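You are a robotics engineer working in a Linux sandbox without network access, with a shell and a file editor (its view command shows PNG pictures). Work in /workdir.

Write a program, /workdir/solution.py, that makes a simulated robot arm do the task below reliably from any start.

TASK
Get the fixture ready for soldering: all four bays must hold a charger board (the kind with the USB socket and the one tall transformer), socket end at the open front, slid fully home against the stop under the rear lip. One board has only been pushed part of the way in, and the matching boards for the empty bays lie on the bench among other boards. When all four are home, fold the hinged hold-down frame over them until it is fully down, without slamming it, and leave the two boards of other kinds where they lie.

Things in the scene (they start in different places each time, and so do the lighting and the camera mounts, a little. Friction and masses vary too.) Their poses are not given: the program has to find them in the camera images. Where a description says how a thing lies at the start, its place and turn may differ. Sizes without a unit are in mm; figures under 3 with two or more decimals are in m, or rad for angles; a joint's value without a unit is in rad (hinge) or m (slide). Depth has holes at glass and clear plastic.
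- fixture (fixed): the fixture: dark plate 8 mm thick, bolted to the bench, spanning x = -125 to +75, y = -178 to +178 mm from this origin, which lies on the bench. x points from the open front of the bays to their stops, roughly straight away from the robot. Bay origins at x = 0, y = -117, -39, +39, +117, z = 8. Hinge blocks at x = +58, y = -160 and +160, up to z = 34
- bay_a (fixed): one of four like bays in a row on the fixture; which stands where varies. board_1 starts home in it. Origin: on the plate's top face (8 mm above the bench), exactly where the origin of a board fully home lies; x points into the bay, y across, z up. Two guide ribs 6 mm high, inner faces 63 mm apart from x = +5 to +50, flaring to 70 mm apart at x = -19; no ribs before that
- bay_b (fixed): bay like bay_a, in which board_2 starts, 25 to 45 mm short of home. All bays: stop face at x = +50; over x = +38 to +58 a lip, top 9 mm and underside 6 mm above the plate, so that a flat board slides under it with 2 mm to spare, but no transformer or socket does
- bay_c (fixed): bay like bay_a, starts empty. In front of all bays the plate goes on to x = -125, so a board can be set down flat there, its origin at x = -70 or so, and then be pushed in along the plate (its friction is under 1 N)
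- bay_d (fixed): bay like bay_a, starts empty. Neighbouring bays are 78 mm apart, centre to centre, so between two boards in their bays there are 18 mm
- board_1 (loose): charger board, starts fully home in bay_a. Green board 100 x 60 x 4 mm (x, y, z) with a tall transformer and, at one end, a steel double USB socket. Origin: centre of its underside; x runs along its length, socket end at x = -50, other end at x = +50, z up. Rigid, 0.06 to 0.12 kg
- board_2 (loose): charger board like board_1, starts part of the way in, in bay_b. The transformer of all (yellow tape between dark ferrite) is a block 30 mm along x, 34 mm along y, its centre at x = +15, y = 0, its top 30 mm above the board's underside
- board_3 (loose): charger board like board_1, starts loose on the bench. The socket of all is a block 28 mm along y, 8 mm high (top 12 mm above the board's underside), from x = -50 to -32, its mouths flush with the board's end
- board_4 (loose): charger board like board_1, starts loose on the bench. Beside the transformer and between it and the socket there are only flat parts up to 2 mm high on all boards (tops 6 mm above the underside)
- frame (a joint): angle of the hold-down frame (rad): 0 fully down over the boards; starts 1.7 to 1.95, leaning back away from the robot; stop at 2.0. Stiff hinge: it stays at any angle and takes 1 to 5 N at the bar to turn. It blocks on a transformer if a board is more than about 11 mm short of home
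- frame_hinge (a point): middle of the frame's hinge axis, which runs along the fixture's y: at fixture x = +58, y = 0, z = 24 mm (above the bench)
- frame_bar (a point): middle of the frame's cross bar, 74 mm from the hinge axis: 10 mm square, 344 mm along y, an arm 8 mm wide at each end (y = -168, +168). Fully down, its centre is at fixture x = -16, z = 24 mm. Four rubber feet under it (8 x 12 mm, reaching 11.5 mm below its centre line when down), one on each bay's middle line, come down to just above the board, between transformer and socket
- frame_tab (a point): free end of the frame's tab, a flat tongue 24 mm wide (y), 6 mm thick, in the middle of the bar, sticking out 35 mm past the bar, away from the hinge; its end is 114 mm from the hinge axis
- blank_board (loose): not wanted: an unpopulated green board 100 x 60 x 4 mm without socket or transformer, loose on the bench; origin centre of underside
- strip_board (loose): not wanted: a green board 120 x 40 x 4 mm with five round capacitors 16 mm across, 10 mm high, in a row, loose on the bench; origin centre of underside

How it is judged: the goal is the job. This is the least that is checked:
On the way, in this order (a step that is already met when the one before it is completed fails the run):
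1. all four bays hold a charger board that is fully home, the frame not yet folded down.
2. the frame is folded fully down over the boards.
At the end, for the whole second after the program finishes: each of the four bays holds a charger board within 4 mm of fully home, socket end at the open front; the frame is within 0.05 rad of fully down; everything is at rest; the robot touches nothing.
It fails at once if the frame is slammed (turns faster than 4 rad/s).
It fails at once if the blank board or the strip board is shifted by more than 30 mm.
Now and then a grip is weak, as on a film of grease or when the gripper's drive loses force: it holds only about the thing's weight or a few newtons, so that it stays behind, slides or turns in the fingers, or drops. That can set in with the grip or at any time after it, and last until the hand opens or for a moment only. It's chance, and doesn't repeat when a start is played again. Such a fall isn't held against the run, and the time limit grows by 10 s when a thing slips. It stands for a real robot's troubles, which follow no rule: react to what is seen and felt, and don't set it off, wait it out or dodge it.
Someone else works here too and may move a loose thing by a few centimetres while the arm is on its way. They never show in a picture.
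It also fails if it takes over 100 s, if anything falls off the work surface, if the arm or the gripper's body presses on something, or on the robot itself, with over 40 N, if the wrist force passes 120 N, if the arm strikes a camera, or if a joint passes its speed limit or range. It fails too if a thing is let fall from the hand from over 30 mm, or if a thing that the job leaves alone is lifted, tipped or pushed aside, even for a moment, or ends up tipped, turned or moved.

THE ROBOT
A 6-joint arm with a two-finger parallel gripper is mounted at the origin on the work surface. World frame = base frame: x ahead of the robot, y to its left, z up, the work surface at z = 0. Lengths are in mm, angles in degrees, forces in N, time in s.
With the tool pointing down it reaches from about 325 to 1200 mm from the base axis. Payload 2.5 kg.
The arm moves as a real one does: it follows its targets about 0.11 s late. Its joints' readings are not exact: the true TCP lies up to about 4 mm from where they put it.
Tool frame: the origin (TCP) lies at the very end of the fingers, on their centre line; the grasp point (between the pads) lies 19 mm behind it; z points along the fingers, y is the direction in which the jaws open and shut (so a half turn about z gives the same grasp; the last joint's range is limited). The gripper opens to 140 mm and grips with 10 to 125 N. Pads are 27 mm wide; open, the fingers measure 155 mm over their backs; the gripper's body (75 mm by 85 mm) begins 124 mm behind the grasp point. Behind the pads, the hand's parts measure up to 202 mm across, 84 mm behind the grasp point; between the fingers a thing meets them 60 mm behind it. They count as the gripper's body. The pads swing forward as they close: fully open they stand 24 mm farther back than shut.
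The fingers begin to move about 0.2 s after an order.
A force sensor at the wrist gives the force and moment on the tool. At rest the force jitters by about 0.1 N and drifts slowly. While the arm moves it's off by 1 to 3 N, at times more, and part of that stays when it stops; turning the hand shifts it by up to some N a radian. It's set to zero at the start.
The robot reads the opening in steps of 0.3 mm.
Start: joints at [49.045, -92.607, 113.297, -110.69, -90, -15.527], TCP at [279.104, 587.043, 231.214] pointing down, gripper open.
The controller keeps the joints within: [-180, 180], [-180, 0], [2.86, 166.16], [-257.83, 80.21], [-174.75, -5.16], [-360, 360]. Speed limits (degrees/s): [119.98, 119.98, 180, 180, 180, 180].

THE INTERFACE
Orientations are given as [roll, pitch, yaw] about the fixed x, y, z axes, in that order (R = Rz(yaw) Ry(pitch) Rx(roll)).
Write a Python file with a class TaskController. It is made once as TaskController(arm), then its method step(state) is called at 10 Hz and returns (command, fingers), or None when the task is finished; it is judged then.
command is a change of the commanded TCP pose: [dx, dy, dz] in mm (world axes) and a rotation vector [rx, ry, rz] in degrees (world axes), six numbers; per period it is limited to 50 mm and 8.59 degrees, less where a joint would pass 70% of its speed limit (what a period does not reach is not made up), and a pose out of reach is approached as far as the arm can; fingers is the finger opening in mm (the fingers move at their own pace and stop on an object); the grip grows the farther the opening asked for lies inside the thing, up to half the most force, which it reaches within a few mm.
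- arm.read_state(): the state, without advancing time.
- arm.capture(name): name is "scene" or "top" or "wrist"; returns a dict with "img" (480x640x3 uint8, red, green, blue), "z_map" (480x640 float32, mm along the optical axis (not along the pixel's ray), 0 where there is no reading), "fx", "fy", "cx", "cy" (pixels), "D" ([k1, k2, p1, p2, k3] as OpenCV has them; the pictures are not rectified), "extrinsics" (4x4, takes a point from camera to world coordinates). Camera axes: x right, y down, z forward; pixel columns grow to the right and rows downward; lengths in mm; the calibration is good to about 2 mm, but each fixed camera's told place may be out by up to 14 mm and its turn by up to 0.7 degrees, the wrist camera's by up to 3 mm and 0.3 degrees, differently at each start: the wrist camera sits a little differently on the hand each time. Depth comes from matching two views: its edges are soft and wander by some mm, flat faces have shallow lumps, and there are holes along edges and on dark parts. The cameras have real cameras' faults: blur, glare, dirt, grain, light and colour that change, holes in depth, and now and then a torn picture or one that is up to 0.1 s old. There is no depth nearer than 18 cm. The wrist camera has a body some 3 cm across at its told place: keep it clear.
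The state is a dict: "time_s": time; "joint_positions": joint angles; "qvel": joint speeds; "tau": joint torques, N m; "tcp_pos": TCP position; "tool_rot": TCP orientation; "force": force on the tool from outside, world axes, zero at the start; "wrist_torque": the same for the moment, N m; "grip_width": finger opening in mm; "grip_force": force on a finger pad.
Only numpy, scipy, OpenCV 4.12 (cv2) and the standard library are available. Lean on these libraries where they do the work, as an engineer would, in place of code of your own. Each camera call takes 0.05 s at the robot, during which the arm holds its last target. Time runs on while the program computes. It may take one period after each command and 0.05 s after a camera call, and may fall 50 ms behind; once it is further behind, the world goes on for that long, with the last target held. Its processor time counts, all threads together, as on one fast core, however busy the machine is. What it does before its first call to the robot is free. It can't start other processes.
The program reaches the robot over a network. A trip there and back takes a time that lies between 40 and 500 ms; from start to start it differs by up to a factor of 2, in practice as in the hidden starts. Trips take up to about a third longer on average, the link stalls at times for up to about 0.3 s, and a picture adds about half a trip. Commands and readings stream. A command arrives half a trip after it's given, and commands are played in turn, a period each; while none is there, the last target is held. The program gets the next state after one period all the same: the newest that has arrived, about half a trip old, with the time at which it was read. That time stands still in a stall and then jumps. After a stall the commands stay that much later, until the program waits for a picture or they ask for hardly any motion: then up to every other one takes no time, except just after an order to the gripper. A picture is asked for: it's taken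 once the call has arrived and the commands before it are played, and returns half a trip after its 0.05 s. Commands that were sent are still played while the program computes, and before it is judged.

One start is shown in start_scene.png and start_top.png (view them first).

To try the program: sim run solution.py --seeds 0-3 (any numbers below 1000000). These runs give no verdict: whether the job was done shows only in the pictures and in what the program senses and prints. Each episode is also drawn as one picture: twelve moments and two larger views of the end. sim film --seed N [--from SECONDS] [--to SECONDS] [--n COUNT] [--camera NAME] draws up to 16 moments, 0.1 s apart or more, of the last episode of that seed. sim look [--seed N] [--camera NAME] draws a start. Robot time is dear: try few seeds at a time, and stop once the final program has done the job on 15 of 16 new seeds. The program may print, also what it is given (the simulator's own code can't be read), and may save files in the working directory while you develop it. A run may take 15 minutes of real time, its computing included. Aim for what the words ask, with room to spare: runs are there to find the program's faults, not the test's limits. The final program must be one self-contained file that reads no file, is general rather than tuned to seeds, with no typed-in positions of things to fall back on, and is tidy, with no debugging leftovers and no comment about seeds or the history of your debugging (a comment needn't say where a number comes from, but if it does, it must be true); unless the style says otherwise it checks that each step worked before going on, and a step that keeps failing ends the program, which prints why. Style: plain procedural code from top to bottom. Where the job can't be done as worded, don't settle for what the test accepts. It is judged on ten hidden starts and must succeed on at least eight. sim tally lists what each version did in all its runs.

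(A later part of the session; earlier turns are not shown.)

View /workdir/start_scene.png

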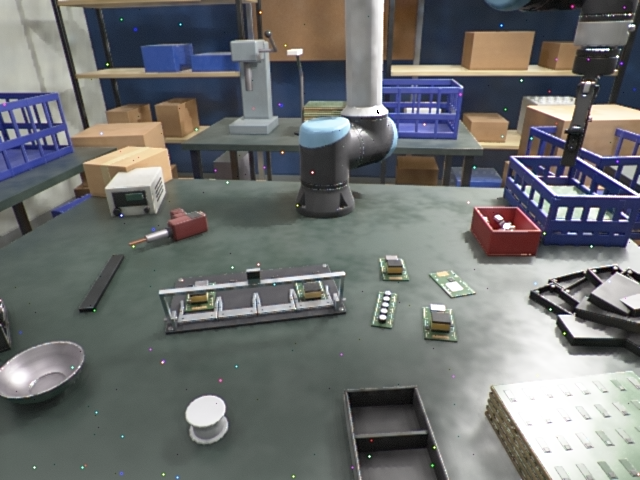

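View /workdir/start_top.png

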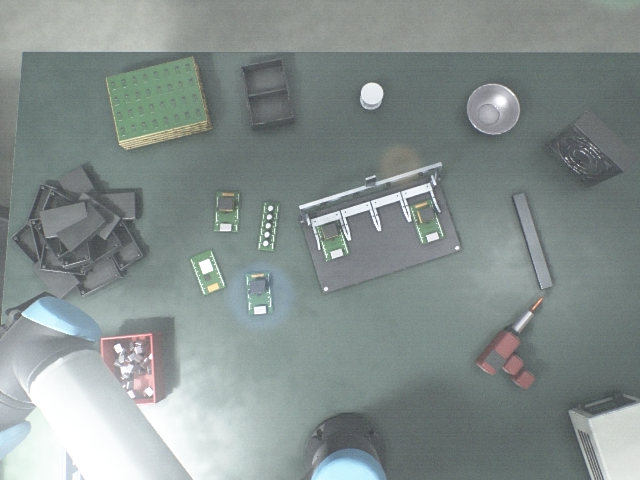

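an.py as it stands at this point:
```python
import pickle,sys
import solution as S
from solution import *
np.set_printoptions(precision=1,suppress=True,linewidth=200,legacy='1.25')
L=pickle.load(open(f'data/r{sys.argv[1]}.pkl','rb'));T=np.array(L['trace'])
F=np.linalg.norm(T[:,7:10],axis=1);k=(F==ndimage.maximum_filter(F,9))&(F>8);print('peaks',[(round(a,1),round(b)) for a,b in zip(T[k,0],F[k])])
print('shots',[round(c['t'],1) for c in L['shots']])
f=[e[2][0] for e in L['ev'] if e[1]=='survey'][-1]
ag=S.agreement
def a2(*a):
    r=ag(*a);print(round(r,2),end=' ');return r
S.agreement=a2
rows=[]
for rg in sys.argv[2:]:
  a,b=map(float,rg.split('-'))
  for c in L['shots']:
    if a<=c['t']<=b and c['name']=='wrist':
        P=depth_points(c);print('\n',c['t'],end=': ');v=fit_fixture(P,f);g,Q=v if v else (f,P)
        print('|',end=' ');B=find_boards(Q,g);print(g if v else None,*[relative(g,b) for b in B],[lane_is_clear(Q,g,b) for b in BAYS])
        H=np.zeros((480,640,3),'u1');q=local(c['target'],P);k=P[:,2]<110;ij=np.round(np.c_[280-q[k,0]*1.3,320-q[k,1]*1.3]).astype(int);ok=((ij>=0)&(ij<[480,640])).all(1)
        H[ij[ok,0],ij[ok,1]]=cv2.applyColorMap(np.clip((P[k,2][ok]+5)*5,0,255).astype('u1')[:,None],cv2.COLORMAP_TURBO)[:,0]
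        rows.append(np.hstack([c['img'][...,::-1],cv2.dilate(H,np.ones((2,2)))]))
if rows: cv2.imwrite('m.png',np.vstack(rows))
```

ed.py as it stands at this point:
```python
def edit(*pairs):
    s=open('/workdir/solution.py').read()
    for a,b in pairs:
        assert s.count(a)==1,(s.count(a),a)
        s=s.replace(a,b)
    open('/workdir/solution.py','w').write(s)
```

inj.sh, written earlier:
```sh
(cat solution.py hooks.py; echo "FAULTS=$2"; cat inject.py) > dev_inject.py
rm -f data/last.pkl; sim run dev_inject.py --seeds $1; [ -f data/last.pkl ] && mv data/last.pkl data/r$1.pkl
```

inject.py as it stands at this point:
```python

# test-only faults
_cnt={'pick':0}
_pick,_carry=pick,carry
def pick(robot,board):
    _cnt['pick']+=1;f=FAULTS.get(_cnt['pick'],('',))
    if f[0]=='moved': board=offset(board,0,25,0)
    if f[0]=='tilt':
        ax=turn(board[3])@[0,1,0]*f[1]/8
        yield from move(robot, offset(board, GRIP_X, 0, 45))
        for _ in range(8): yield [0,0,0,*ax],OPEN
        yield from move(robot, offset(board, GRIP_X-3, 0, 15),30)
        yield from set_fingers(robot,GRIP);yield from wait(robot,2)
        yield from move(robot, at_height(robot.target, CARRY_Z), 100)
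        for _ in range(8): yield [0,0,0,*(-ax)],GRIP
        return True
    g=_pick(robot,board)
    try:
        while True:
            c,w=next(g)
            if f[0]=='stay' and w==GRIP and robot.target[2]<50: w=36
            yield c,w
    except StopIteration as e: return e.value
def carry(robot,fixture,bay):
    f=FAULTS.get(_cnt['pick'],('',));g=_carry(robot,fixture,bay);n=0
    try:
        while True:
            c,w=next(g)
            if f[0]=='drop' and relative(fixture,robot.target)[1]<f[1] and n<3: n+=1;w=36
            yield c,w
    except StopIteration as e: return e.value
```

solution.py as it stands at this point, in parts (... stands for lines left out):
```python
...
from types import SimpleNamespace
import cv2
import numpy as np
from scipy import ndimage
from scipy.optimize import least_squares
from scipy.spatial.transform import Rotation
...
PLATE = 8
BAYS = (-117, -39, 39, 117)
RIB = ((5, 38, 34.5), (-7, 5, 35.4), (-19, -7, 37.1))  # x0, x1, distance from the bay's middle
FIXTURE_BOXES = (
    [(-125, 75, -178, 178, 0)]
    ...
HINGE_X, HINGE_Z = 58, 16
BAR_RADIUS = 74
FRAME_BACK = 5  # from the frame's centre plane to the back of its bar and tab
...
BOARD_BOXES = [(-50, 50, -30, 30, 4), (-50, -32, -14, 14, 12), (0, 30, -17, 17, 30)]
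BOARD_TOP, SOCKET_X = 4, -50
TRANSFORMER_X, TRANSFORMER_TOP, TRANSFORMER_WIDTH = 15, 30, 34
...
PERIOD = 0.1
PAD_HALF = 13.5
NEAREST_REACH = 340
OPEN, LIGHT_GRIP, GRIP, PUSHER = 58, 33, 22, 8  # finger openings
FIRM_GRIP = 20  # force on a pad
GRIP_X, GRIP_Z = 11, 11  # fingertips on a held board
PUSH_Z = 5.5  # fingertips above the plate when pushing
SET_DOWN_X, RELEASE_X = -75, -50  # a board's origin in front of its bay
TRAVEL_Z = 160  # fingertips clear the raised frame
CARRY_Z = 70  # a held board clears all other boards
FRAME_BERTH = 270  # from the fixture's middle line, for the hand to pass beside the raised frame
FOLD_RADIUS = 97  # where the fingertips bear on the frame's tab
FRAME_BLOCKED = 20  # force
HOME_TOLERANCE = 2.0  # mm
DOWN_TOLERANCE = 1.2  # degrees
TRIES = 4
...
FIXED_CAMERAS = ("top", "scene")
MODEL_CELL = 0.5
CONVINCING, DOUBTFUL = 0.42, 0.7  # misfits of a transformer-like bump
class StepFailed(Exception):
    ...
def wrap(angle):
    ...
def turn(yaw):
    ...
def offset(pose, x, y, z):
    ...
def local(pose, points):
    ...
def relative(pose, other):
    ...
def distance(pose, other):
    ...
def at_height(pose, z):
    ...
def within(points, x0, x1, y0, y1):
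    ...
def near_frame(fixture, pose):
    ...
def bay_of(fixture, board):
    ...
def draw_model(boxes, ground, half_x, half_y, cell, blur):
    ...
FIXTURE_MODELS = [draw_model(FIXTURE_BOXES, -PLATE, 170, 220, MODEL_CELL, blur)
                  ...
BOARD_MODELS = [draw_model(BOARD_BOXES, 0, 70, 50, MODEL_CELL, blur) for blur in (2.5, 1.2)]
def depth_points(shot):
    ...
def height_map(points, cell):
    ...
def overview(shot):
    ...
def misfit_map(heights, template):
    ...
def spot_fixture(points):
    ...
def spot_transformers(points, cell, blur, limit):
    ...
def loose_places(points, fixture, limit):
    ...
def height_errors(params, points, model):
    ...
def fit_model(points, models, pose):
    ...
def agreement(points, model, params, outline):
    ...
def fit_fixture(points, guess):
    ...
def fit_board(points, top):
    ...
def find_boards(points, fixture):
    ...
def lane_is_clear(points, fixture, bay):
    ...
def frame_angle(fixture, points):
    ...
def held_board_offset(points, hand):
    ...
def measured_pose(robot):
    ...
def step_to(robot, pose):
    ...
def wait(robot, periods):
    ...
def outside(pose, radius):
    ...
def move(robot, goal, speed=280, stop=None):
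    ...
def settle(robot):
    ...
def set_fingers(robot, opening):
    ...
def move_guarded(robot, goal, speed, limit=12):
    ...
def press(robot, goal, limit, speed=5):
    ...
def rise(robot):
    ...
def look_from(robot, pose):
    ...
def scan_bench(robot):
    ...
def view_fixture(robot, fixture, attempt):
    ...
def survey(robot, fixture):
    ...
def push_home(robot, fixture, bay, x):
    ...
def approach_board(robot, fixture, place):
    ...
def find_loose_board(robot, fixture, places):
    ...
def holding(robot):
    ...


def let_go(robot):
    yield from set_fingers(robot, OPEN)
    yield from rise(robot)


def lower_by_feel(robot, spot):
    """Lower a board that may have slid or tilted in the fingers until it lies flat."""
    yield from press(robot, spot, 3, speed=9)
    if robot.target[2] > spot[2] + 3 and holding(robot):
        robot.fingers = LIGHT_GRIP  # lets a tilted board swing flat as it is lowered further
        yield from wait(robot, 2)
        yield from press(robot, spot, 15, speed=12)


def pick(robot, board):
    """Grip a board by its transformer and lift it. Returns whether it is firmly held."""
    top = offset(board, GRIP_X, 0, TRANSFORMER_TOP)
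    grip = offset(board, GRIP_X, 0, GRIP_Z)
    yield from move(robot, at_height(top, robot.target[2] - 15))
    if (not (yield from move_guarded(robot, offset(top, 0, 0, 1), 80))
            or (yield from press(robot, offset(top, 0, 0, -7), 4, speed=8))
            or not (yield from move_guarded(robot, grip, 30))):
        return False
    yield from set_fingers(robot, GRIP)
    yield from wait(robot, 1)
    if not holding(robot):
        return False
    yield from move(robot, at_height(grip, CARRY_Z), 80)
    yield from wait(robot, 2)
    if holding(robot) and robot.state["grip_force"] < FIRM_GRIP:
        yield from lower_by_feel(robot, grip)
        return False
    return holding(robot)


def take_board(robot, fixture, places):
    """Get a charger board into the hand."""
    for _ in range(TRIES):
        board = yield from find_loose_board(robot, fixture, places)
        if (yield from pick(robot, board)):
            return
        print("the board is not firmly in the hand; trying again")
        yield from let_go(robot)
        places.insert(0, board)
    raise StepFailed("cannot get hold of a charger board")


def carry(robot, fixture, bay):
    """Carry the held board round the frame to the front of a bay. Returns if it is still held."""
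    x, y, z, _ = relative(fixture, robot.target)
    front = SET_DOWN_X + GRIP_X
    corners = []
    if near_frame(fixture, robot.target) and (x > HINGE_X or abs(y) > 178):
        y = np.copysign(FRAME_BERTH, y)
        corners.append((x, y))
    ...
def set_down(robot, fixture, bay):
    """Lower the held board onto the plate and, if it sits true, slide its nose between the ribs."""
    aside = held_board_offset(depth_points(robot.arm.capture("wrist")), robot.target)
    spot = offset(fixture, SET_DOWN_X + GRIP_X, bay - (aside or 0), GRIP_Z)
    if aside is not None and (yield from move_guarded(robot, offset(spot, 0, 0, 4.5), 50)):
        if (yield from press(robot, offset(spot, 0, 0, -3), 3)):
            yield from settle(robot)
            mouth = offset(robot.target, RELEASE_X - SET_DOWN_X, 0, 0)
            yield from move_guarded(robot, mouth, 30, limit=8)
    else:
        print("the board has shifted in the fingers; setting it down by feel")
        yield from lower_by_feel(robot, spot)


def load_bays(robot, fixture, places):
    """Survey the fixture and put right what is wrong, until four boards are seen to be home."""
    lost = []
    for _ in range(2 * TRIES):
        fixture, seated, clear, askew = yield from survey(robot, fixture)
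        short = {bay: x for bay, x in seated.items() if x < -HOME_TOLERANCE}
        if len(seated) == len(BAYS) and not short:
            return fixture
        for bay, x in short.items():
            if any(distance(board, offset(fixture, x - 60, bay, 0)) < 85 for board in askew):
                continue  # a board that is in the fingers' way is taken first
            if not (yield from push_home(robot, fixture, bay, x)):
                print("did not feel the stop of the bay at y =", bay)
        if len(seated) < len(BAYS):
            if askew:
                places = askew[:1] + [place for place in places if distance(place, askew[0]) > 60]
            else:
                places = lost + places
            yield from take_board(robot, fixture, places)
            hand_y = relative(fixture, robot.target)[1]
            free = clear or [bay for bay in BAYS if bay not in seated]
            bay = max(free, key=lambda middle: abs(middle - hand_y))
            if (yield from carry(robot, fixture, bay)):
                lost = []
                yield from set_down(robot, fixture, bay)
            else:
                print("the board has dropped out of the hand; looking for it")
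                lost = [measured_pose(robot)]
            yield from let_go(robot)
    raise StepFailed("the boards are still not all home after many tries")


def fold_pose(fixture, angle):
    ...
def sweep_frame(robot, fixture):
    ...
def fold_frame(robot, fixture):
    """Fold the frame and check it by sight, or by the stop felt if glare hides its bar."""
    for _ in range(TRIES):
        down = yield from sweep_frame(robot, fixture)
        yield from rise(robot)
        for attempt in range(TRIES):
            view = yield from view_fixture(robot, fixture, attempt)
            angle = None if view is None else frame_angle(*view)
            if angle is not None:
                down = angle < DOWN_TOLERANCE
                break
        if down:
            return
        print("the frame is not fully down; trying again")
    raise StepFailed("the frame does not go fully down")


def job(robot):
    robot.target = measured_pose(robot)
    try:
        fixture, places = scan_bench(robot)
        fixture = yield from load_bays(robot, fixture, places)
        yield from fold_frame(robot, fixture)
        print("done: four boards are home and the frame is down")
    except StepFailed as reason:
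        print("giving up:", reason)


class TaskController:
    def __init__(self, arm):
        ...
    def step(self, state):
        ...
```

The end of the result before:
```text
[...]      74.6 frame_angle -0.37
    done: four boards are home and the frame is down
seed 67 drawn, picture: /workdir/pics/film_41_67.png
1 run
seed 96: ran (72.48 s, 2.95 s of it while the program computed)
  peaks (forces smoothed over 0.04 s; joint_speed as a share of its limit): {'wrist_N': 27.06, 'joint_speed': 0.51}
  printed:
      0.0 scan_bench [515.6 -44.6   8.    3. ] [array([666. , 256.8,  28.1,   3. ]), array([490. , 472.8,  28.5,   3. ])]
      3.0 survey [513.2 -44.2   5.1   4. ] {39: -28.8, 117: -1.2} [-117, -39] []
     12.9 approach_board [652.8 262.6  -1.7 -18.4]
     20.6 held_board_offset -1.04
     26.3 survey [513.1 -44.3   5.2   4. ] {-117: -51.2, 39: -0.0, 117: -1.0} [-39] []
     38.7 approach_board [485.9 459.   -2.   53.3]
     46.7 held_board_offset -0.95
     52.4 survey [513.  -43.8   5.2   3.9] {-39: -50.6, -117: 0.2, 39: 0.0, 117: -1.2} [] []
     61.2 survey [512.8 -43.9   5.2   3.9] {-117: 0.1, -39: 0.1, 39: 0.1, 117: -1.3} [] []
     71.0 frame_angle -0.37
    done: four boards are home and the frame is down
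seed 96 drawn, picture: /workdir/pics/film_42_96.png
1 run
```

```bash
cd /workdir; P=$(sim film --seed 60 --from 13.5 --to 21 --n 6 --camera scene | awk '{print $2}'); cp $P m.png; python3 an.py 60; sed -n '1,/^# -* steps of the job/p' solution.py; awk 'length>105{print FILENAME": "FNR": "length}' solution.py
```

View /workdir/m.png

```text
peaks [(8.6, 14), (17.4, 13), (24.6, 19), (34.3, 14), (42.2, 10), (48.6, 19), (58.0, 20), (69.0, 30)]
shots [0.0, 3.1, 11.2, 12.9, 21.8, 27.9, 37.2, 38.7, 46.0, 51.8, 59.7, 70.6]
"""Load four charger boards into the soldering fixture and fold its frame down.

A fixed camera says roughly where things are. Exact poses come from fitting height models to
the wrist camera's depth points. Loose boards are carried by the transformer to the mouth of a
bay, and every board is pushed home with the fingertips until the stop is felt.

Lengths are in mm, angles in degrees, forces in N. A pose is [x, y, z, yaw]. Functions that take
robot time are generators, which yield one (command, fingers) pair per period.
"""
from types import SimpleNamespace

import cv2
import numpy as np
from scipy import ndimage
from scipy.optimize import least_squares
from scipy.spatial.transform import Rotation

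cv2.setNumThreads(1)

# The fixture, with z counted from the plate's top face. A box is (x0, x1, y0, y1, top).
PLATE = 8
BAYS = (-117, -39, 39, 117)
RIB = ((5, 38, 34.5), (-7, 5, 35.4), (-19, -7, 37.1))  # x0, x1, distance from the bay's middle
FIXTURE_BOXES = (
    [(-125, 75, -178, 178, 0)]
    + [(38, 58, y - 37.5, y + 37.5, 9) for y in BAYS]
    + [(x0, x1, y + side * out - 3, y + side * out + 3, 6)
       for y in BAYS for side in (-1, 1) for x0, x1, out in RIB])
HINGE_X, HINGE_Z = 58, 16
BAR_RADIUS = 74
FRAME_BACK = 5  # from the frame's centre plane to the back of its bar and tab

# A charger board, with z counted from its underside.
BOARD_BOXES = [(-50, 50, -30, 30, 4), (-50, -32, -14, 14, 12), (0, 30, -17, 17, 30)]
BOARD_TOP, SOCKET_X = 4, -50
TRANSFORMER_X, TRANSFORMER_TOP, TRANSFORMER_WIDTH = 15, 30, 34

# The hand and how it works.
PERIOD = 0.1
PAD_HALF = 13.5
NEAREST_REACH = 340
OPEN, LIGHT_GRIP, GRIP, PUSHER = 58, 33, 22, 8  # finger openings
FIRM_GRIP = 20  # force on a pad
GRIP_X, GRIP_Z = 11, 11  # fingertips on a held board
PUSH_Z = 5.5  # fingertips above the plate when pushing
SET_DOWN_X, RELEASE_X = -75, -50  # a board's origin in front of its bay
TRAVEL_Z = 160  # fingertips clear the raised frame
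CARRY_Z = 70  # a held board clears all other boards
FRAME_BERTH = 270  # from the fixture's middle line, for the hand to pass beside the raised frame
FOLD_RADIUS = 97  # where the fingertips bear on the frame's tab
FRAME_BLOCKED = 20  # force
HOME_TOLERANCE = 2.0  # mm
DOWN_TOLERANCE = 1.2  # degrees
TRIES = 4

# Vision.
FIXED_CAMERAS = ("top", "scene")
MODEL_CELL = 0.5
CONVINCING, DOUBTFUL = 0.42, 0.7  # misfits of a transformer-like bump


class StepFailed(Exception):
    """A step keeps failing, so the job ends."""


# ---------------------------------------------------------------- geometry

def wrap(angle):
    return (angle + 180) % 360 - 180


def turn(yaw):
    return Rotation.from_euler("z", yaw, degrees=True).as_matrix()


def offset(pose, x, y, z):
    """The world pose at (x, y, z) in the frame of `pose`."""
    return np.r_[pose[:3] + turn(pose[3]) @ [x, y, z], pose[3]]


def local(pose, points):
    """World points in the frame of `pose`."""
    return (points - pose[:3]) @ turn(pose[3])


def relative(pose, other):
    return np.r_[local(pose, other[:3]), wrap(other[3] - pose[3])]


def distance(pose, other):
    """Horizontal distance."""
    return np.linalg.norm(pose[..., :2] - other[:2], axis=-1)


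def at_height(pose, z):
    return np.r_[pose[:2], z, pose[3]]


def within(points, x0, x1, y0, y1):
    x, y = points[..., 0], points[..., 1]
    return (x > x0) & (x < x1) & (y > y0) & (y < y1)


def near_frame(fixture, pose):
    """Whether a low hand at this pose would be close to the raised frame."""
    return within(relative(fixture, pose), -20, 200, -FRAME_BERTH, FRAME_BERTH)


def bay_of(fixture, board):
    """The bay that a board lies flat in, or is lined up to be pushed into, or None."""
    x, y, z, yaw = relative(fixture, board)
    bay = min(BAYS, key=lambda middle: abs(middle - y))
    nose, tail = (relative(fixture, offset(board, end, 0, 0))[1] - bay for end in (50, -50))
    lined_up = abs(nose) < 4 and abs(tail) < 6 and abs(yaw) < 90
    return bay if lined_up and -85 < x < 5 and z < 3.5 else None


# ---------------------------------------------------------------- vision

def draw_model(boxes, ground, half_x, half_y, cell, blur):
    """Blurred height image of boxes, with the origin in its middle."""
    axes = [np.arange(-half, half, cell) + cell / 2 for half in (half_x, half_y)]
    grid = np.dstack(np.meshgrid(*axes))
    image = np.full(grid.shape[:2], ground, np.float32)
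    for *outline, top in boxes:
        image[within(grid, *outline)] = top
    return cv2.GaussianBlur(image, (0, 0), blur / cell)


FIXTURE_MODELS = [draw_model(FIXTURE_BOXES, -PLATE, 170, 220, MODEL_CELL, blur)
                  for blur in (9, 4, 1.3)]
BOARD_MODELS = [draw_model(BOARD_BOXES, 0, 70, 50, MODEL_CELL, blur) for blur in (2.5, 1.2)]


def depth_points(shot):
    """World points of every other pixel that has depth."""
    rows, cols = np.nonzero(shot["z_map"] > 0)
    keep = (rows + cols) % 2 == 0
    rows, cols = rows[keep], cols[keep]
    if len(rows) == 0:
        return np.empty((0, 3))
    matrix = np.array([[shot["fx"], 0, shot["cx"]], [0, shot["fy"], shot["cy"]], [0, 0, 1]])
    pixels = np.c_[cols, rows].astype(np.float32)[:, None]
    rays = cv2.undistortPoints(pixels, matrix, np.asarray(shot["D"], float))[:, 0]
    points = np.c_[rays, np.ones(len(rays))] * shot["z_map"][rows, cols, None]
    extrinsics = np.asarray(shot["extrinsics"])
    return points @ extrinsics[:3, :3].T + extrinsics[:3, 3]


def height_map(points, cell):
    """Mean height per cell with the holes filled, and the world (x, y) of its first cell."""
    corner = points[:, :2].min(axis=0)
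    cols, rows = np.round((points[:, :2] - corner) / cell).astype(int).T
    shape = rows.max() + 1, cols.max() + 1
    index = np.ravel_multi_index((rows, cols), shape)
    count = np.bincount(index, minlength=np.prod(shape)).reshape(shape)
    total = np.bincount(index, points[:, 2], np.prod(shape)).reshape(shape)
    nearest = ndimage.distance_transform_edt(count == 0, return_distances=False, return_indices=True)
    return (total / np.maximum(count, 1))[tuple(nearest)].astype(np.float32), corner


def overview(shot):
    """A fixed camera's points on and just over the bench ahead of the robot, levelled on it."""
    points = depth_points(shot)
    points = points[within(points, 150, 1100, -800, 800)]
    sample = points[abs(points[:, 2]) < 35][::10]
    basis = np.c_[sample[:, :2], np.ones(len(sample))]
    plane = np.array([0, 0, np.median(sample[:, 2])])
    for band in (12, 8, 5, 4):
        near = abs(basis @ plane - sample[:, 2]) < band
        plane = np.linalg.lstsq(basis[near], sample[near, 2], rcond=None)[0]
    points[:, 2] -= points[:, :2] @ plane[:2] + plane[2]
    return points[(points[:, 2] > -20) & (points[:, 2] < TRAVEL_Z)]


def misfit_map(heights, template):
    """How badly a template fits at each cell, on any level: 0 is perfect, 1 is flat ground."""
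    template = template - template.mean()
    window = template.shape[::-1]
    variance = cv2.blur(heights ** 2, window) - cv2.blur(heights, window) ** 2
    return 1 + (variance - 2 * cv2.filter2D(heights, -1, template / template.size)) / template.var()


def spot_fixture(points):
    """Rough pose of the plate with its raised frame in an overview, or None."""
    cell, ceiling = 6, 14  # the low ceiling keeps tall clutter from outweighing the plate
    heights, corner = height_map(np.minimum(points, [np.inf, np.inf, ceiling]), cell)
    heights = cv2.GaussianBlur(heights, (0, 0), 8 / cell)
    size = int(np.hypot(*heights.shape))
    raised_bar = (74, 100, -176, 176, ceiling - PLATE)  # with the smear of its depth edge
    template = draw_model(FIXTURE_BOXES + [raised_bar], -PLATE, 150, 204, cell, 9.5)
    best_misfit, best_pose = 0.75, None
    for yaw in range(-60, 61, 3):
        spin = turn(yaw)[:2, :2]
        shift = np.array(heights.shape[::-1]) / 2 - spin @ [size / 2, size / 2]
        turned = cv2.warpAffine(heights, np.c_[spin, shift], (size, size),
                                flags=cv2.INTER_LINEAR | cv2.WARP_INVERSE_MAP)
        misfit, _, place, _ = cv2.minMaxLoc(misfit_map(turned, template))
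        if misfit < best_misfit:
            best_misfit = misfit
            best_pose = np.r_[corner + cell * (spin @ place + shift), PLATE, yaw]
    return best_pose


def spot_transformers(points, cell, blur, limit):
    """Tops (x, y, z) of the bumps that look like a transformer, the likeliest first."""
    heights, corner = height_map(points, cell)
    half = round(34 / cell)
    radius = cell * np.hypot(*np.mgrid[-half:half + 1, -half:half + 1])
    bump = np.float32(radius < 18) * (TRANSFORMER_TOP - BOARD_TOP)
    misfit = misfit_map(heights, cv2.GaussianBlur(bump, (0, 0), blur / cell))
    rows, cols = np.nonzero((misfit == ndimage.minimum_filter(misfit, half)) & (misfit < limit))
    tops = np.c_[corner + cell * np.c_[cols, rows], cv2.medianBlur(heights, 5)[rows, cols]]
    return tops[np.argsort(misfit[rows, cols])]


def loose_places(points, fixture, limit):
    """Places in an overview where a charger board may lie outside the bays, the likeliest first."""
    return [np.r_[top, fixture[3]] for top in spot_transformers(points, 4, 5, limit)
            if 18 < top[2] < 50 and not within(local(fixture, top), -70, 130, -190, 190)]


def height_errors(params, points, model):
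    """Heights of points over a model placed at params = [x, y, z, yaw, x slope, y slope]."""
    x, y, z = local(params, points).T
    index = np.array([y, x]) / MODEL_CELL + (np.array(model.shape)[:, None] - 1) / 2
    surface = ndimage.map_coordinates(model, index, output=float, order=1, mode="nearest")
    return z - params[4] * x - params[5] * y - surface


def fit_model(points, models, pose):
    """Fit coarse to fine. Returns the parameters of height_errors."""
    points = points[::len(points) // 6000 + 1]
    params = np.r_[pose, 0, 0]
    for model in models:
        params = least_squares(height_errors, params, args=(points, model),
                               loss="cauchy" if model is models[-1] else "soft_l1",
                               x_scale=[1, 1, 1, 1, 0.01, 0.01], ftol=1e-4, max_nfev=30).x
    return params


def agreement(points, model, params, outline):
    """Share of the points inside an outline that lie on the placed model; NaN if it is not seen."""
    points = points[within(local(params, points), *outline)]
    return np.mean(abs(height_errors(params, points, model)) < 2.5) if len(points) > 20 else np.nan


def fit_fixture(points, guess):
    """Exact pose of the fixture and the points levelled on its plate, or None."""
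    params = guess
    for models in (FIXTURE_MODELS[:1], FIXTURE_MODELS[1:]):
        near = points[within(local(params, points), -160, 90, -210, 210) & (points[:, 2] < PLATE + 18)]
        if len(near) < 3000:
            return None
        params = fit_model(near, models, params[:4])
    edges = [(-132, -118, -170, 170), (-120, 30, -185, -171), (-120, 30, 171, 185)]
    lip = (40, 56, -150, 150)
    ribs = [(-15, 30, y - 6, y + 6) for y in (-78, 0, 78)]
    shares = np.array([agreement(near, FIXTURE_MODELS[-1], params, part)
                       for part in (lip, *ribs, *edges)])
    # Glare can blank the bright parts, so only what is seen counts against the fit.
    if shares[0] < 0.7 or np.sum(shares < 0.65) > 2 or np.sum(shares > 0.75) < 3:
        return None
    levelled = points.copy()
    levelled[:, 2] -= local(params, points)[:, :2] @ params[4:]
    return params[:4], levelled


def fit_board(points, top):
    """Pose of the charger board whose transformer's top is at `top`, or None if it is none."""
    near = points[distance(points, top) < 80]
    near[:, 2] = np.maximum(near[:, 2], top[2] - TRANSFORMER_TOP - 4)
    guesses = [np.r_[offset(np.r_[top, yaw], -TRANSFORMER_X, 0, -TRANSFORMER_TOP), 0, 0]
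               for yaw in range(-180, 180, 6)]
    best = np.argmin([np.minimum(abs(height_errors(guess, near[::5], BOARD_MODELS[0])), 8).sum()
                      for guess in guesses])
    transformer, deck, tail = (3, 27, -14, 14), (-28, -6, -26, 26), (-48, -34, -27, 27)
    pose, best_share = None, 0.6
    for guess in (guesses[best], guesses[best - len(guesses) // 2]):  # and end for end
        patch = near[within(local(guess, near), -58, 58, -38, 38)]
        if len(patch) < 500:
            break
        params = fit_model(patch, BOARD_MODELS, guess[:4])
        shares = [agreement(patch, BOARD_MODELS[-1], params, part) for part in (transformer, deck, tail)]
        if not shares[0] > 0.6:
            break
        if np.nanmin(shares) > best_share:
            pose, best_share = None if np.isnan(shares).any() else params[:4], np.nanmin(shares)
        if best_share > 0.85:
            break
    return pose


def find_boards(points, fixture):
    """Poses of the charger boards in a wrist view."""
    inside = local(fixture, points)
    low = points[:, 2] < 56
    if low.sum() < 3000:
        return []
    relief = inside[:, 2] - height_errors(np.r_[fixture, 0, 0], points, FIXTURE_MODELS[-1])
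    bare = points[low & (relief < 0.3)]  # without the fixture's ribs and lips
    boards = [fit_board(bare, top) for top in spot_transformers(points[low], 2, 2, DOUBTFUL)[:6]]
    return [board for board in boards if board is not None]


def lane_is_clear(points, fixture, bay):
    """Whether a bay and the plate in front of it are seen to be bare."""
    inside = local(fixture, points)
    heights = inside[within(inside, -120, 30, bay - 27, bay + 27), 2]
    heights = heights[heights < 50]
    return len(heights) > 1000 and np.mean(heights > 2.5) < 0.03


def frame_angle(fixture, points):
    """Angle of a lowered frame, from the back of its cross bar. None if the bar is not seen."""
    x, y, z = local(offset(fixture, HINGE_X, 0, HINGE_Z + FRAME_BACK), points).T
    bar = (abs(np.hypot(x, z) - BAR_RADIUS) < 3) & (abs(y) < 150) & (z > -6)
    return np.degrees(np.median(np.arctan2(z[bar], -x[bar]))) if bar.sum() > 300 else None


def held_board_offset(points, hand):
    """Sideways offset of the held board as the camera sees it, or None if it has slipped."""
    nose = local(offset(hand, -GRIP_X, 0, -GRIP_Z), points)
    nose = nose[within(nose, 35, 46, -40, 40) & (abs(nose[:, 2] - BOARD_TOP) < 5)]
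    if len(nose) < 300 or abs(np.median(nose[:, 2]) - BOARD_TOP) > 2:
        return None
    right, left = np.percentile(nose[:, 1], [2, 98])
    return (left + right) / 2 if 50 < left - right < 64 else None


# ---------------------------------------------------------------- motion

def measured_pose(robot):
    return np.r_[robot.state["tcp_pos"], robot.state["tool_rot"][2]]


def step_to(robot, pose):
    change = pose - robot.target
    robot.target = pose
    yield [*change[:3], 0, 0, change[3]], robot.fingers


def wait(robot, periods):
    for _ in range(periods):
        yield from step_to(robot, robot.target)


def outside(pose, radius):
    """The pose, moved out to a radius from the robot's base axis if it lies nearer."""
    return np.r_[pose[:2] * max(1, radius / np.linalg.norm(pose[:2])), pose[2:]]


def move(robot, goal, speed=280, stop=None):
    """Move smoothly along a line at a mean speed. Returns False if `stop` cut the move short."""
    start = robot.target
    change = np.r_[goal[:3], wrap(goal[3])] - start
    length = np.linalg.norm(change[:3])
    swing = np.degrees(np.arctan2(goal[1], goal[0]) - np.arctan2(start[1], start[0]))
    duration = max(length / speed, np.sqrt(length / 280), abs(change[3]) / 48, abs(change[3] - swing) / 70)
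    radius = min(NEAREST_REACH, np.linalg.norm(start[:2]), np.linalg.norm(goal[:2]))
    for share in np.linspace(0, 1, int(np.ceil(duration / PERIOD)) + 1)[1:]:
        yield from step_to(robot, outside(start + change * (1 - np.cos(np.pi * share)) / 2, radius))
        if stop is not None and stop():
            return False
    return True


def settle(robot):
    """Wait for the arm to arrive. If it could not, carry on from where it is, pointing down."""
    yield from wait(robot, 2)
    for _ in range(15):
        error = relative(robot.target, measured_pose(robot))
        if np.linalg.norm(error[:3]) < 0.4 and abs(error[3]) < 0.15:
            return
        yield from wait(robot, 1)
    robot.target = measured_pose(robot)
    down = Rotation.from_euler("xyz", [180, 0, robot.target[3]], degrees=True)
    actual = Rotation.from_euler("xyz", robot.state["tool_rot"], degrees=True)
    yield [0, 0, 0, *(down * actual.inv()).as_rotvec(degrees=True)], robot.fingers


def set_fingers(robot, opening):
    """Order an opening and wait until the fingers are there or have closed on something."""
    robot.fingers = opening
    for _ in range(20):
        width, force = robot.state["grip_width"], robot.state["grip_force"]
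        if abs(width - opening) < 1.5 or (width > opening and force > FIRM_GRIP):
            return
        yield from wait(robot, 1)


def move_guarded(robot, goal, speed, limit=12):
    """Move where no firm contact is expected. On one, stop there and return False."""
    rest = np.array(robot.state["force"])
    free = yield from move(robot, goal, speed,
                           lambda: np.linalg.norm(robot.state["force"] - rest) > limit)
    if not free:
        yield from step_to(robot, np.r_[robot.state["tcp_pos"], robot.target[3]])
    return free


def press(robot, goal, limit, speed=5):
    """Creep towards `goal` until something resists with `limit`, then ease off. Returns if it did."""
    yield from settle(robot)
    rest = np.array(robot.state["force"])
    start = robot.target
    length = np.linalg.norm(goal[:3] - start[:3])
    direction = np.r_[goal[:3] - start[:3], 0] / length
    travel = 0.0
    for _ in range(int(3 * length / (speed * PERIOD))):
        reached = (measured_pose(robot) - start) @ direction
        if (rest - robot.state["force"]) @ direction[:3] > limit:
            yield from step_to(robot, start + direction * (reached - 1))
            return True
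        if reached > length - 0.8:
            break
        # A short lead over the last reading keeps the force low even if the link stalls.
        travel = min(travel + speed * PERIOD, reached + 3 * speed * PERIOD, length)
        yield from step_to(robot, start + direction * travel)
    return False


def rise(robot):
    yield from move(robot, at_height(robot.target, TRAVEL_Z))


def look_from(robot, pose):
    """Go to a pose and return the wrist camera's points.

    A pose too near the base is moved out, and up so that the camera still sees past the fingers.
    """
    viewpoint = outside(pose, NEAREST_REACH)
    viewpoint[2] = min(pose[2] + 3 * distance(viewpoint, pose), 280)
    yield from move(robot, viewpoint)
    yield from settle(robot)
    return depth_points(robot.arm.capture("wrist"))


# ---------------------------------------------------------------- steps of the job
solution.py: 359: 107
```

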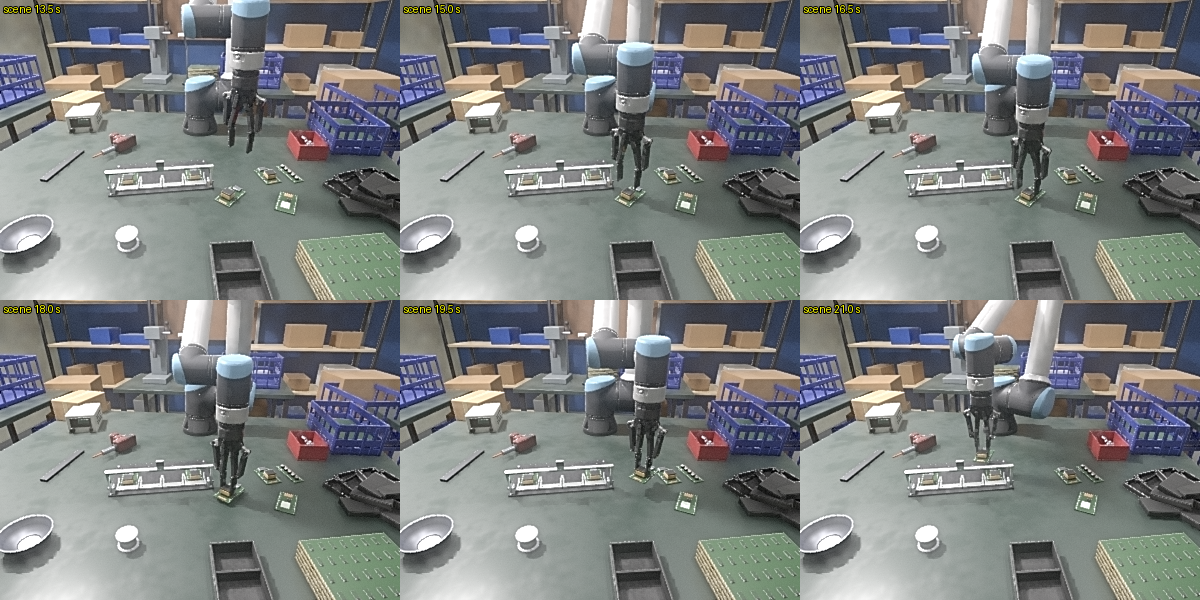

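```bash
cd /workdir; python3 - <<'E'
from ed import edit
edit(('''    duration = max(length / speed, np.sqrt(length / 280), abs(change[3]) / 48, abs(change[3] - swing) / 70)
''','''    # Limited by speed, acceleration, the hand's turn and the last joint's turn.
    duration = max(length / speed, np.sqrt(length / 280),
                   abs(change[3]) / 48, abs(change[3] - swing) / 70)
'''),
('''and not short:
            return fixture''','''and not short:
            print(f"four boards are home, the worst {max(0, -min(seated.values())):.1f} mm short")
            return fixture'''),
('''        if down:
            return
''','''        if down:
            print("the frame is down,", "by feel" if angle is None else f"at {angle:.1f} degrees")
            return
'''),
('''        print("done: four boards are home and the frame is down")\n''',''),
('''            pose, best_share = None if np.isnan(shares).any() else params[:4], np.nanmin(shares)
''','''            best_share = np.nanmin(shares)
            pose = None if np.isnan(shares).any() else params[:4]  # a partly hidden board won't do
'''))
E
md5sum solution.py; sim run solution.py --seeds 200-207
```

```text
cc7f077b341025d8bb417bdd8c051450  solution.py
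seed 200: ran (101.03 s, 3.09 s of it while the program computed)
  peaks (forces smoothed over 0.04 s; joint_speed as a share of its limit): {'wrist_N': 28.88, 'joint_speed': 0.53}
  printed:
    the board is not firmly in the hand; trying again
    the board is not firmly in the hand; trying again
    four boards are home, the worst 0.2 mm short
    the frame is down, at -0.4 degrees
seed 201: ran (77.28 s, 2.75 s of it while the program computed)
  peaks (forces smoothed over 0.04 s; joint_speed as a share of its limit): {'wrist_N': 25.78, 'joint_speed': 0.5}
  printed:
    four boards are home, the worst 0.5 mm short
    the frame is down, at -0.4 degrees
seed 202: ran (77.62 s, 2.83 s of it while the program computed)
  peaks (forces smoothed over 0.04 s; joint_speed as a share of its limit): {'wrist_N': 25.54, 'joint_speed': 0.48}
  printed:
    four boards are home, the worst 0.3 mm short
    the frame is down, at -0.4 degrees
seed 203: ran (73.56 s, 3.27 s of it while the program computed)
  peaks (forces smoothed over 0.04 s; joint_speed as a share of its limit): {'wrist_N': 26.98, 'joint_speed': 0.55}; upsets: ['board_3 was moved 23 mm at 14.0 s']
  printed:
    four boards are home, the worst 0.1 mm short
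    the frame is down, at -0.5 degrees
seed 204: ran (72.83 s, 3.06 s of it while the program computed)
  peaks (forces smoothed over 0.04 s; joint_speed as a share of its limit): {'wrist_N': 27.32, 'joint_speed': 0.44}
  printed:
    four boards are home, the worst 0.5 mm short
    the frame is down, at -0.4 degrees
seed 205: ran (82.75 s, 2.74 s of it while the program computed)
  peaks (forces smoothed over 0.04 s; joint_speed as a share of its limit): {'wrist_N': 33.51, 'joint_speed': 0.55}; upsets: ['board_3 was moved 21 mm at 12.5 s']
  printed:
    the board is not firmly in the hand; trying again
    four boards are home, the worst 0.6 mm short
    the frame is down, at -0.4 degrees
seed 206: ran (79.77 s, 3.13 s of it while the program computed)
  peaks (forces smoothed over 0.04 s; joint_speed as a share of its limit): {'wrist_N': 27.1, 'joint_speed': 0.56}; upsets: ['board_3 was moved 22 mm at 11.8 s']
  printed:
    the board is not firmly in the hand; trying again
    four boards are home, the worst 0.7 mm short
    the frame is down, at -0.5 degrees
seed 207: ran (73.37 s, 2.92 s of it while the program computed)
  peaks (forces smoothed over 0.04 s; joint_speed as a share of its limit): {'wrist_N': 32.34, 'joint_speed': 0.53}; upsets: ['board_3 was moved 16 mm at 7.2 s']
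  printed:
    four boards are home, the worst 0.6 mm short
    the frame is down, at -0.4 degrees
seed 200 drawn, picture: /workdir/pics/film_50_200.png
seed 201 drawn, picture: /workdir/pics/film_50_201.png
seed 202 drawn, picture: /workdir/pics/film_50_202.png
seed 203 drawn, picture: /workdir/pics/film_50_203.png
seed 204 drawn, picture: /workdir/pics/film_50_204.png
seed 205 drawn, picture: /workdir/pics/film_50_205.png
seed 206 drawn, picture: /workdir/pics/film_50_206.png
seed 207 drawn, picture: /workdir/pics/film_50_207.png
8 run
```

```bash
cd /workdir; cp $(sim film --seed 200 --from 15 --to 75 --n 16 --camera wrist | awk '{print $2}') m.png; cp $(sim film --seed 205 --from 15 --to 60 --n 16 --camera wrist | awk '{print $2}') m2.png
```

View /workdir/m.png

View /workdir/m2.png

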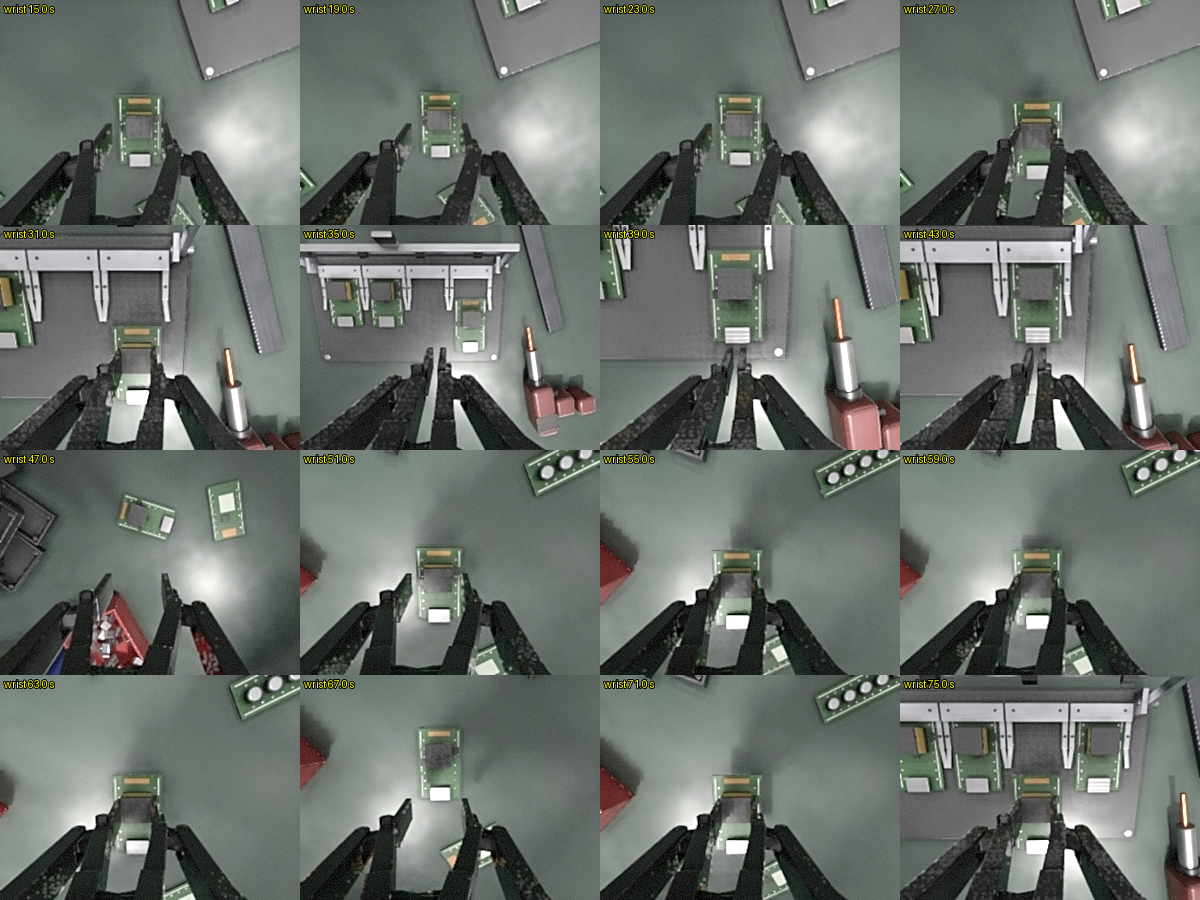

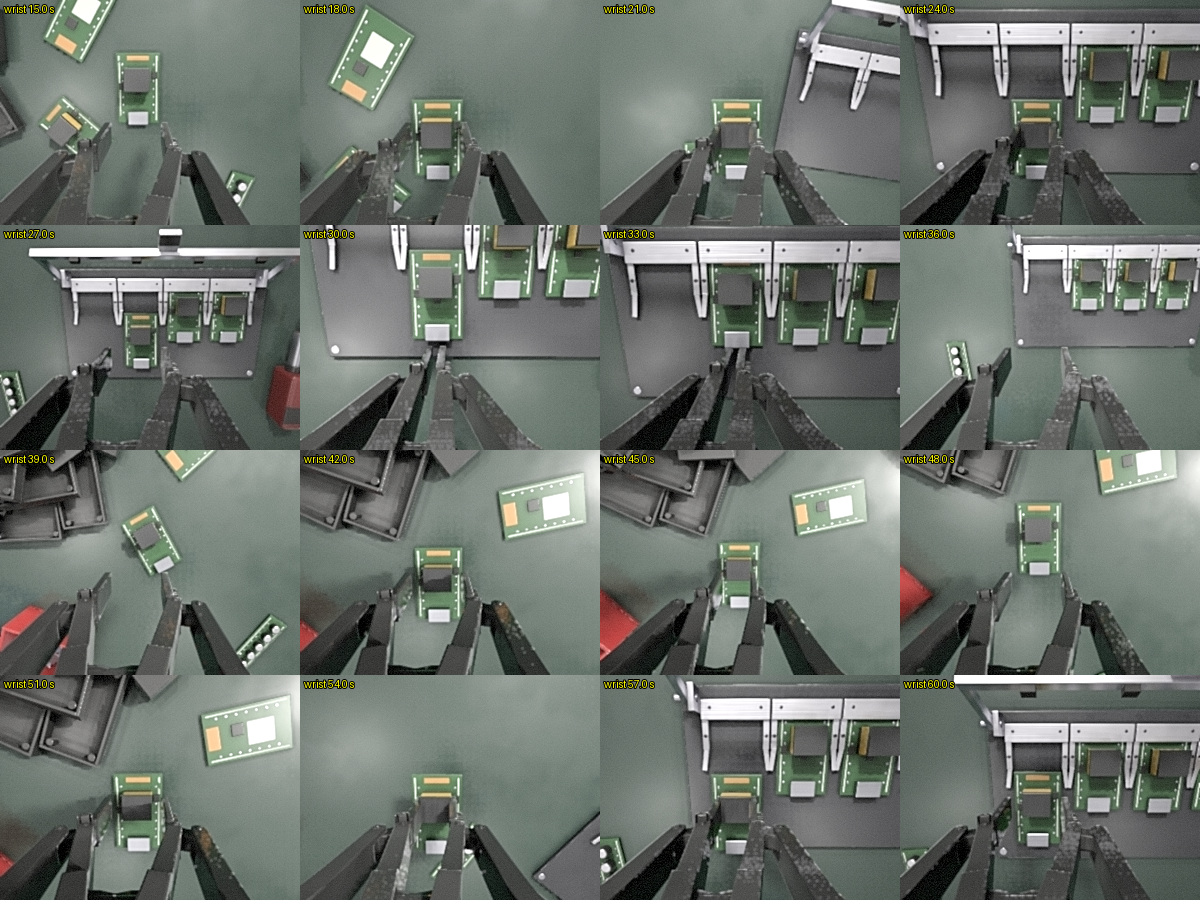

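```bash
cd /workdir; python3 - <<'E'
from ed import edit
s=open('solution.py').read()
def sec(a,b): return s[s.index(a):s.index(b)]
edit((sec("    yield from set_fingers(robot, GRIP)","def take_board("),'''    for _ in range(TRIES):
        yield from set_fingers(robot, GRIP)
        yield from wait(robot, 1)
        if holding(robot):
            yield from move(robot, at_height(grip, CARRY_Z), 80)
            yield from settle(robot)
        if not holding(robot) or robot.state["grip_force"] > FIRM_GRIP:
            return holding(robot)
        print("the grip is weak; putting the board back to grip it anew")
        if inspect_held_board(robot) is None or not (yield from touch_down(robot, grip)):
            yield from lower_by_feel(robot, grip)
            break
        yield from set_fingers(robot, OPEN)
        yield from move(robot, grip)
    return False


'''),
("def lower_by_feel(",'''def inspect_held_board(robot):
    """As held_board_offset, with a second picture in case the first is a bad one."""
    for _ in range(2):
        aside = held_board_offset(depth_points(robot.arm.capture("wrist")), robot.target)
        if aside is not None:
            return aside
    return None


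def touch_down(robot, spot):
    """Lower a board that sits true in the fingers. Returns whether it landed where expected."""
    return ((yield from move_guarded(robot, offset(spot, 0, 0, 4.5), 50))
            and (yield from press(robot, offset(spot, 0, 0, -3), 3)))


def lower_by_feel('''),
('''    yield from press(robot, spot, 3, speed=9)
''','''    if robot.target[2] > spot[2] + 3:
        yield from press(robot, spot, 3, speed=10)
'''),
(sec('''    aside = held_board_offset(depth_points(robot.arm.capture("wrist")), robot.target)
    spot''','''    else:
        print("the board has shifted'''),'''    aside = inspect_held_board(robot)
    spot = offset(fixture, SET_DOWN_X + GRIP_X, bay - (aside or 0), GRIP_Z)
    if aside is not None and (yield from touch_down(robot, spot)):
        yield from settle(robot)
        yield from move_guarded(robot, offset(robot.target, RELEASE_X - SET_DOWN_X, 0, 0), 30, limit=8)
'''))
s=open('inject.py').read()
s=s.replace("            if f[0]=='stay'","""            if f[0]=='weak':
                if w==GRIP and not _cnt.get(('over',_cnt['pick'])): w=33.7;_cnt['on',_cnt['pick']]=1
                elif w==OPEN and _cnt.get(('on',_cnt['pick'])): _cnt['over',_cnt['pick']]=1
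            if f[0]=='stay'""")
open('inject.py','w').write(s)
E
bash inj.sh 200 "{1:('weak',),2:('weak',)}"
```

```text
seed 200: ran (97.17 s, 3.02 s of it while the program computed)
  peaks (forces smoothed over 0.04 s; joint_speed as a share of its limit): {'wrist_N': 28.9, 'joint_speed': 0.53}
  printed:
      0.0 scan_bench [ 554.6 -201.9    8.   -21. ] [array([510., 108.,  29., -21.]), array([410. , 348. ,  29.7, -21. ])]
      3.5 survey [ 550.2 -192.3    6.8  -21.4] {39: -1.3, 117: -30.6} [-117, -39] []
     10.1 press True to goal 7.31 F [-14.5   6.3  17.4]
     13.9 approach_board [507.5 127.9  -0.9 -42.4]
    the grip is weak; putting the board back to grip it anew
     20.2 held_board_offset 1.33
     23.1 press True to goal 2.74 F [-2.3 -0.  10.2]
     25.6 pick False
    the board is not firmly in the hand; trying again
     29.4 approach_board [508.  128.9  -0.9 -42. ]
    the grip is weak; putting the board back to grip it anew
     35.8 held_board_offset 1.27
     38.7 press True to goal 2.85 F [-2.3  0.2 10.4]
     43.2 held_board_offset 1.33
     45.9 press True to goal 3.73 F [-1.9  2.5 13.6]
     49.5 survey [ 550.2 -191.8    6.8  -21.3] {-117: -50.6, 39: -0.6, 117: 0.0} [-39] []
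     56.4 press True to goal 9.22 F [-10.3   5.5  11.9]
     62.4 approach_board [408.9 341.7  -1.2  52.7]
     70.0 held_board_offset 1.34
     72.7 press True to goal 3.4 F [-3.2  2.5 17. ]
     76.1 survey [ 550.2 -191.9    6.9  -21.5] {-39: -50.1, 39: -0.9, -117: -0.1, 117: -0.3} [] []
     83.0 press True to goal 8.39 F [-11.6   5.8  14.2]
     84.8 survey [ 549.9 -191.6    7.   -21.5] {-39: 0.4, 39: -0.4, -117: 0.2, 117: 0.0} [] []
    four boards are home, the worst 0.4 mm short
     93.9 press True to goal 6.76 F [-9.9  5.7 22.1]
     95.5 frame_angle -0.37
    the frame is down, at -0.4 degrees
seed 200 drawn, picture: /workdir/pics/film_51_200.png
1 run
```

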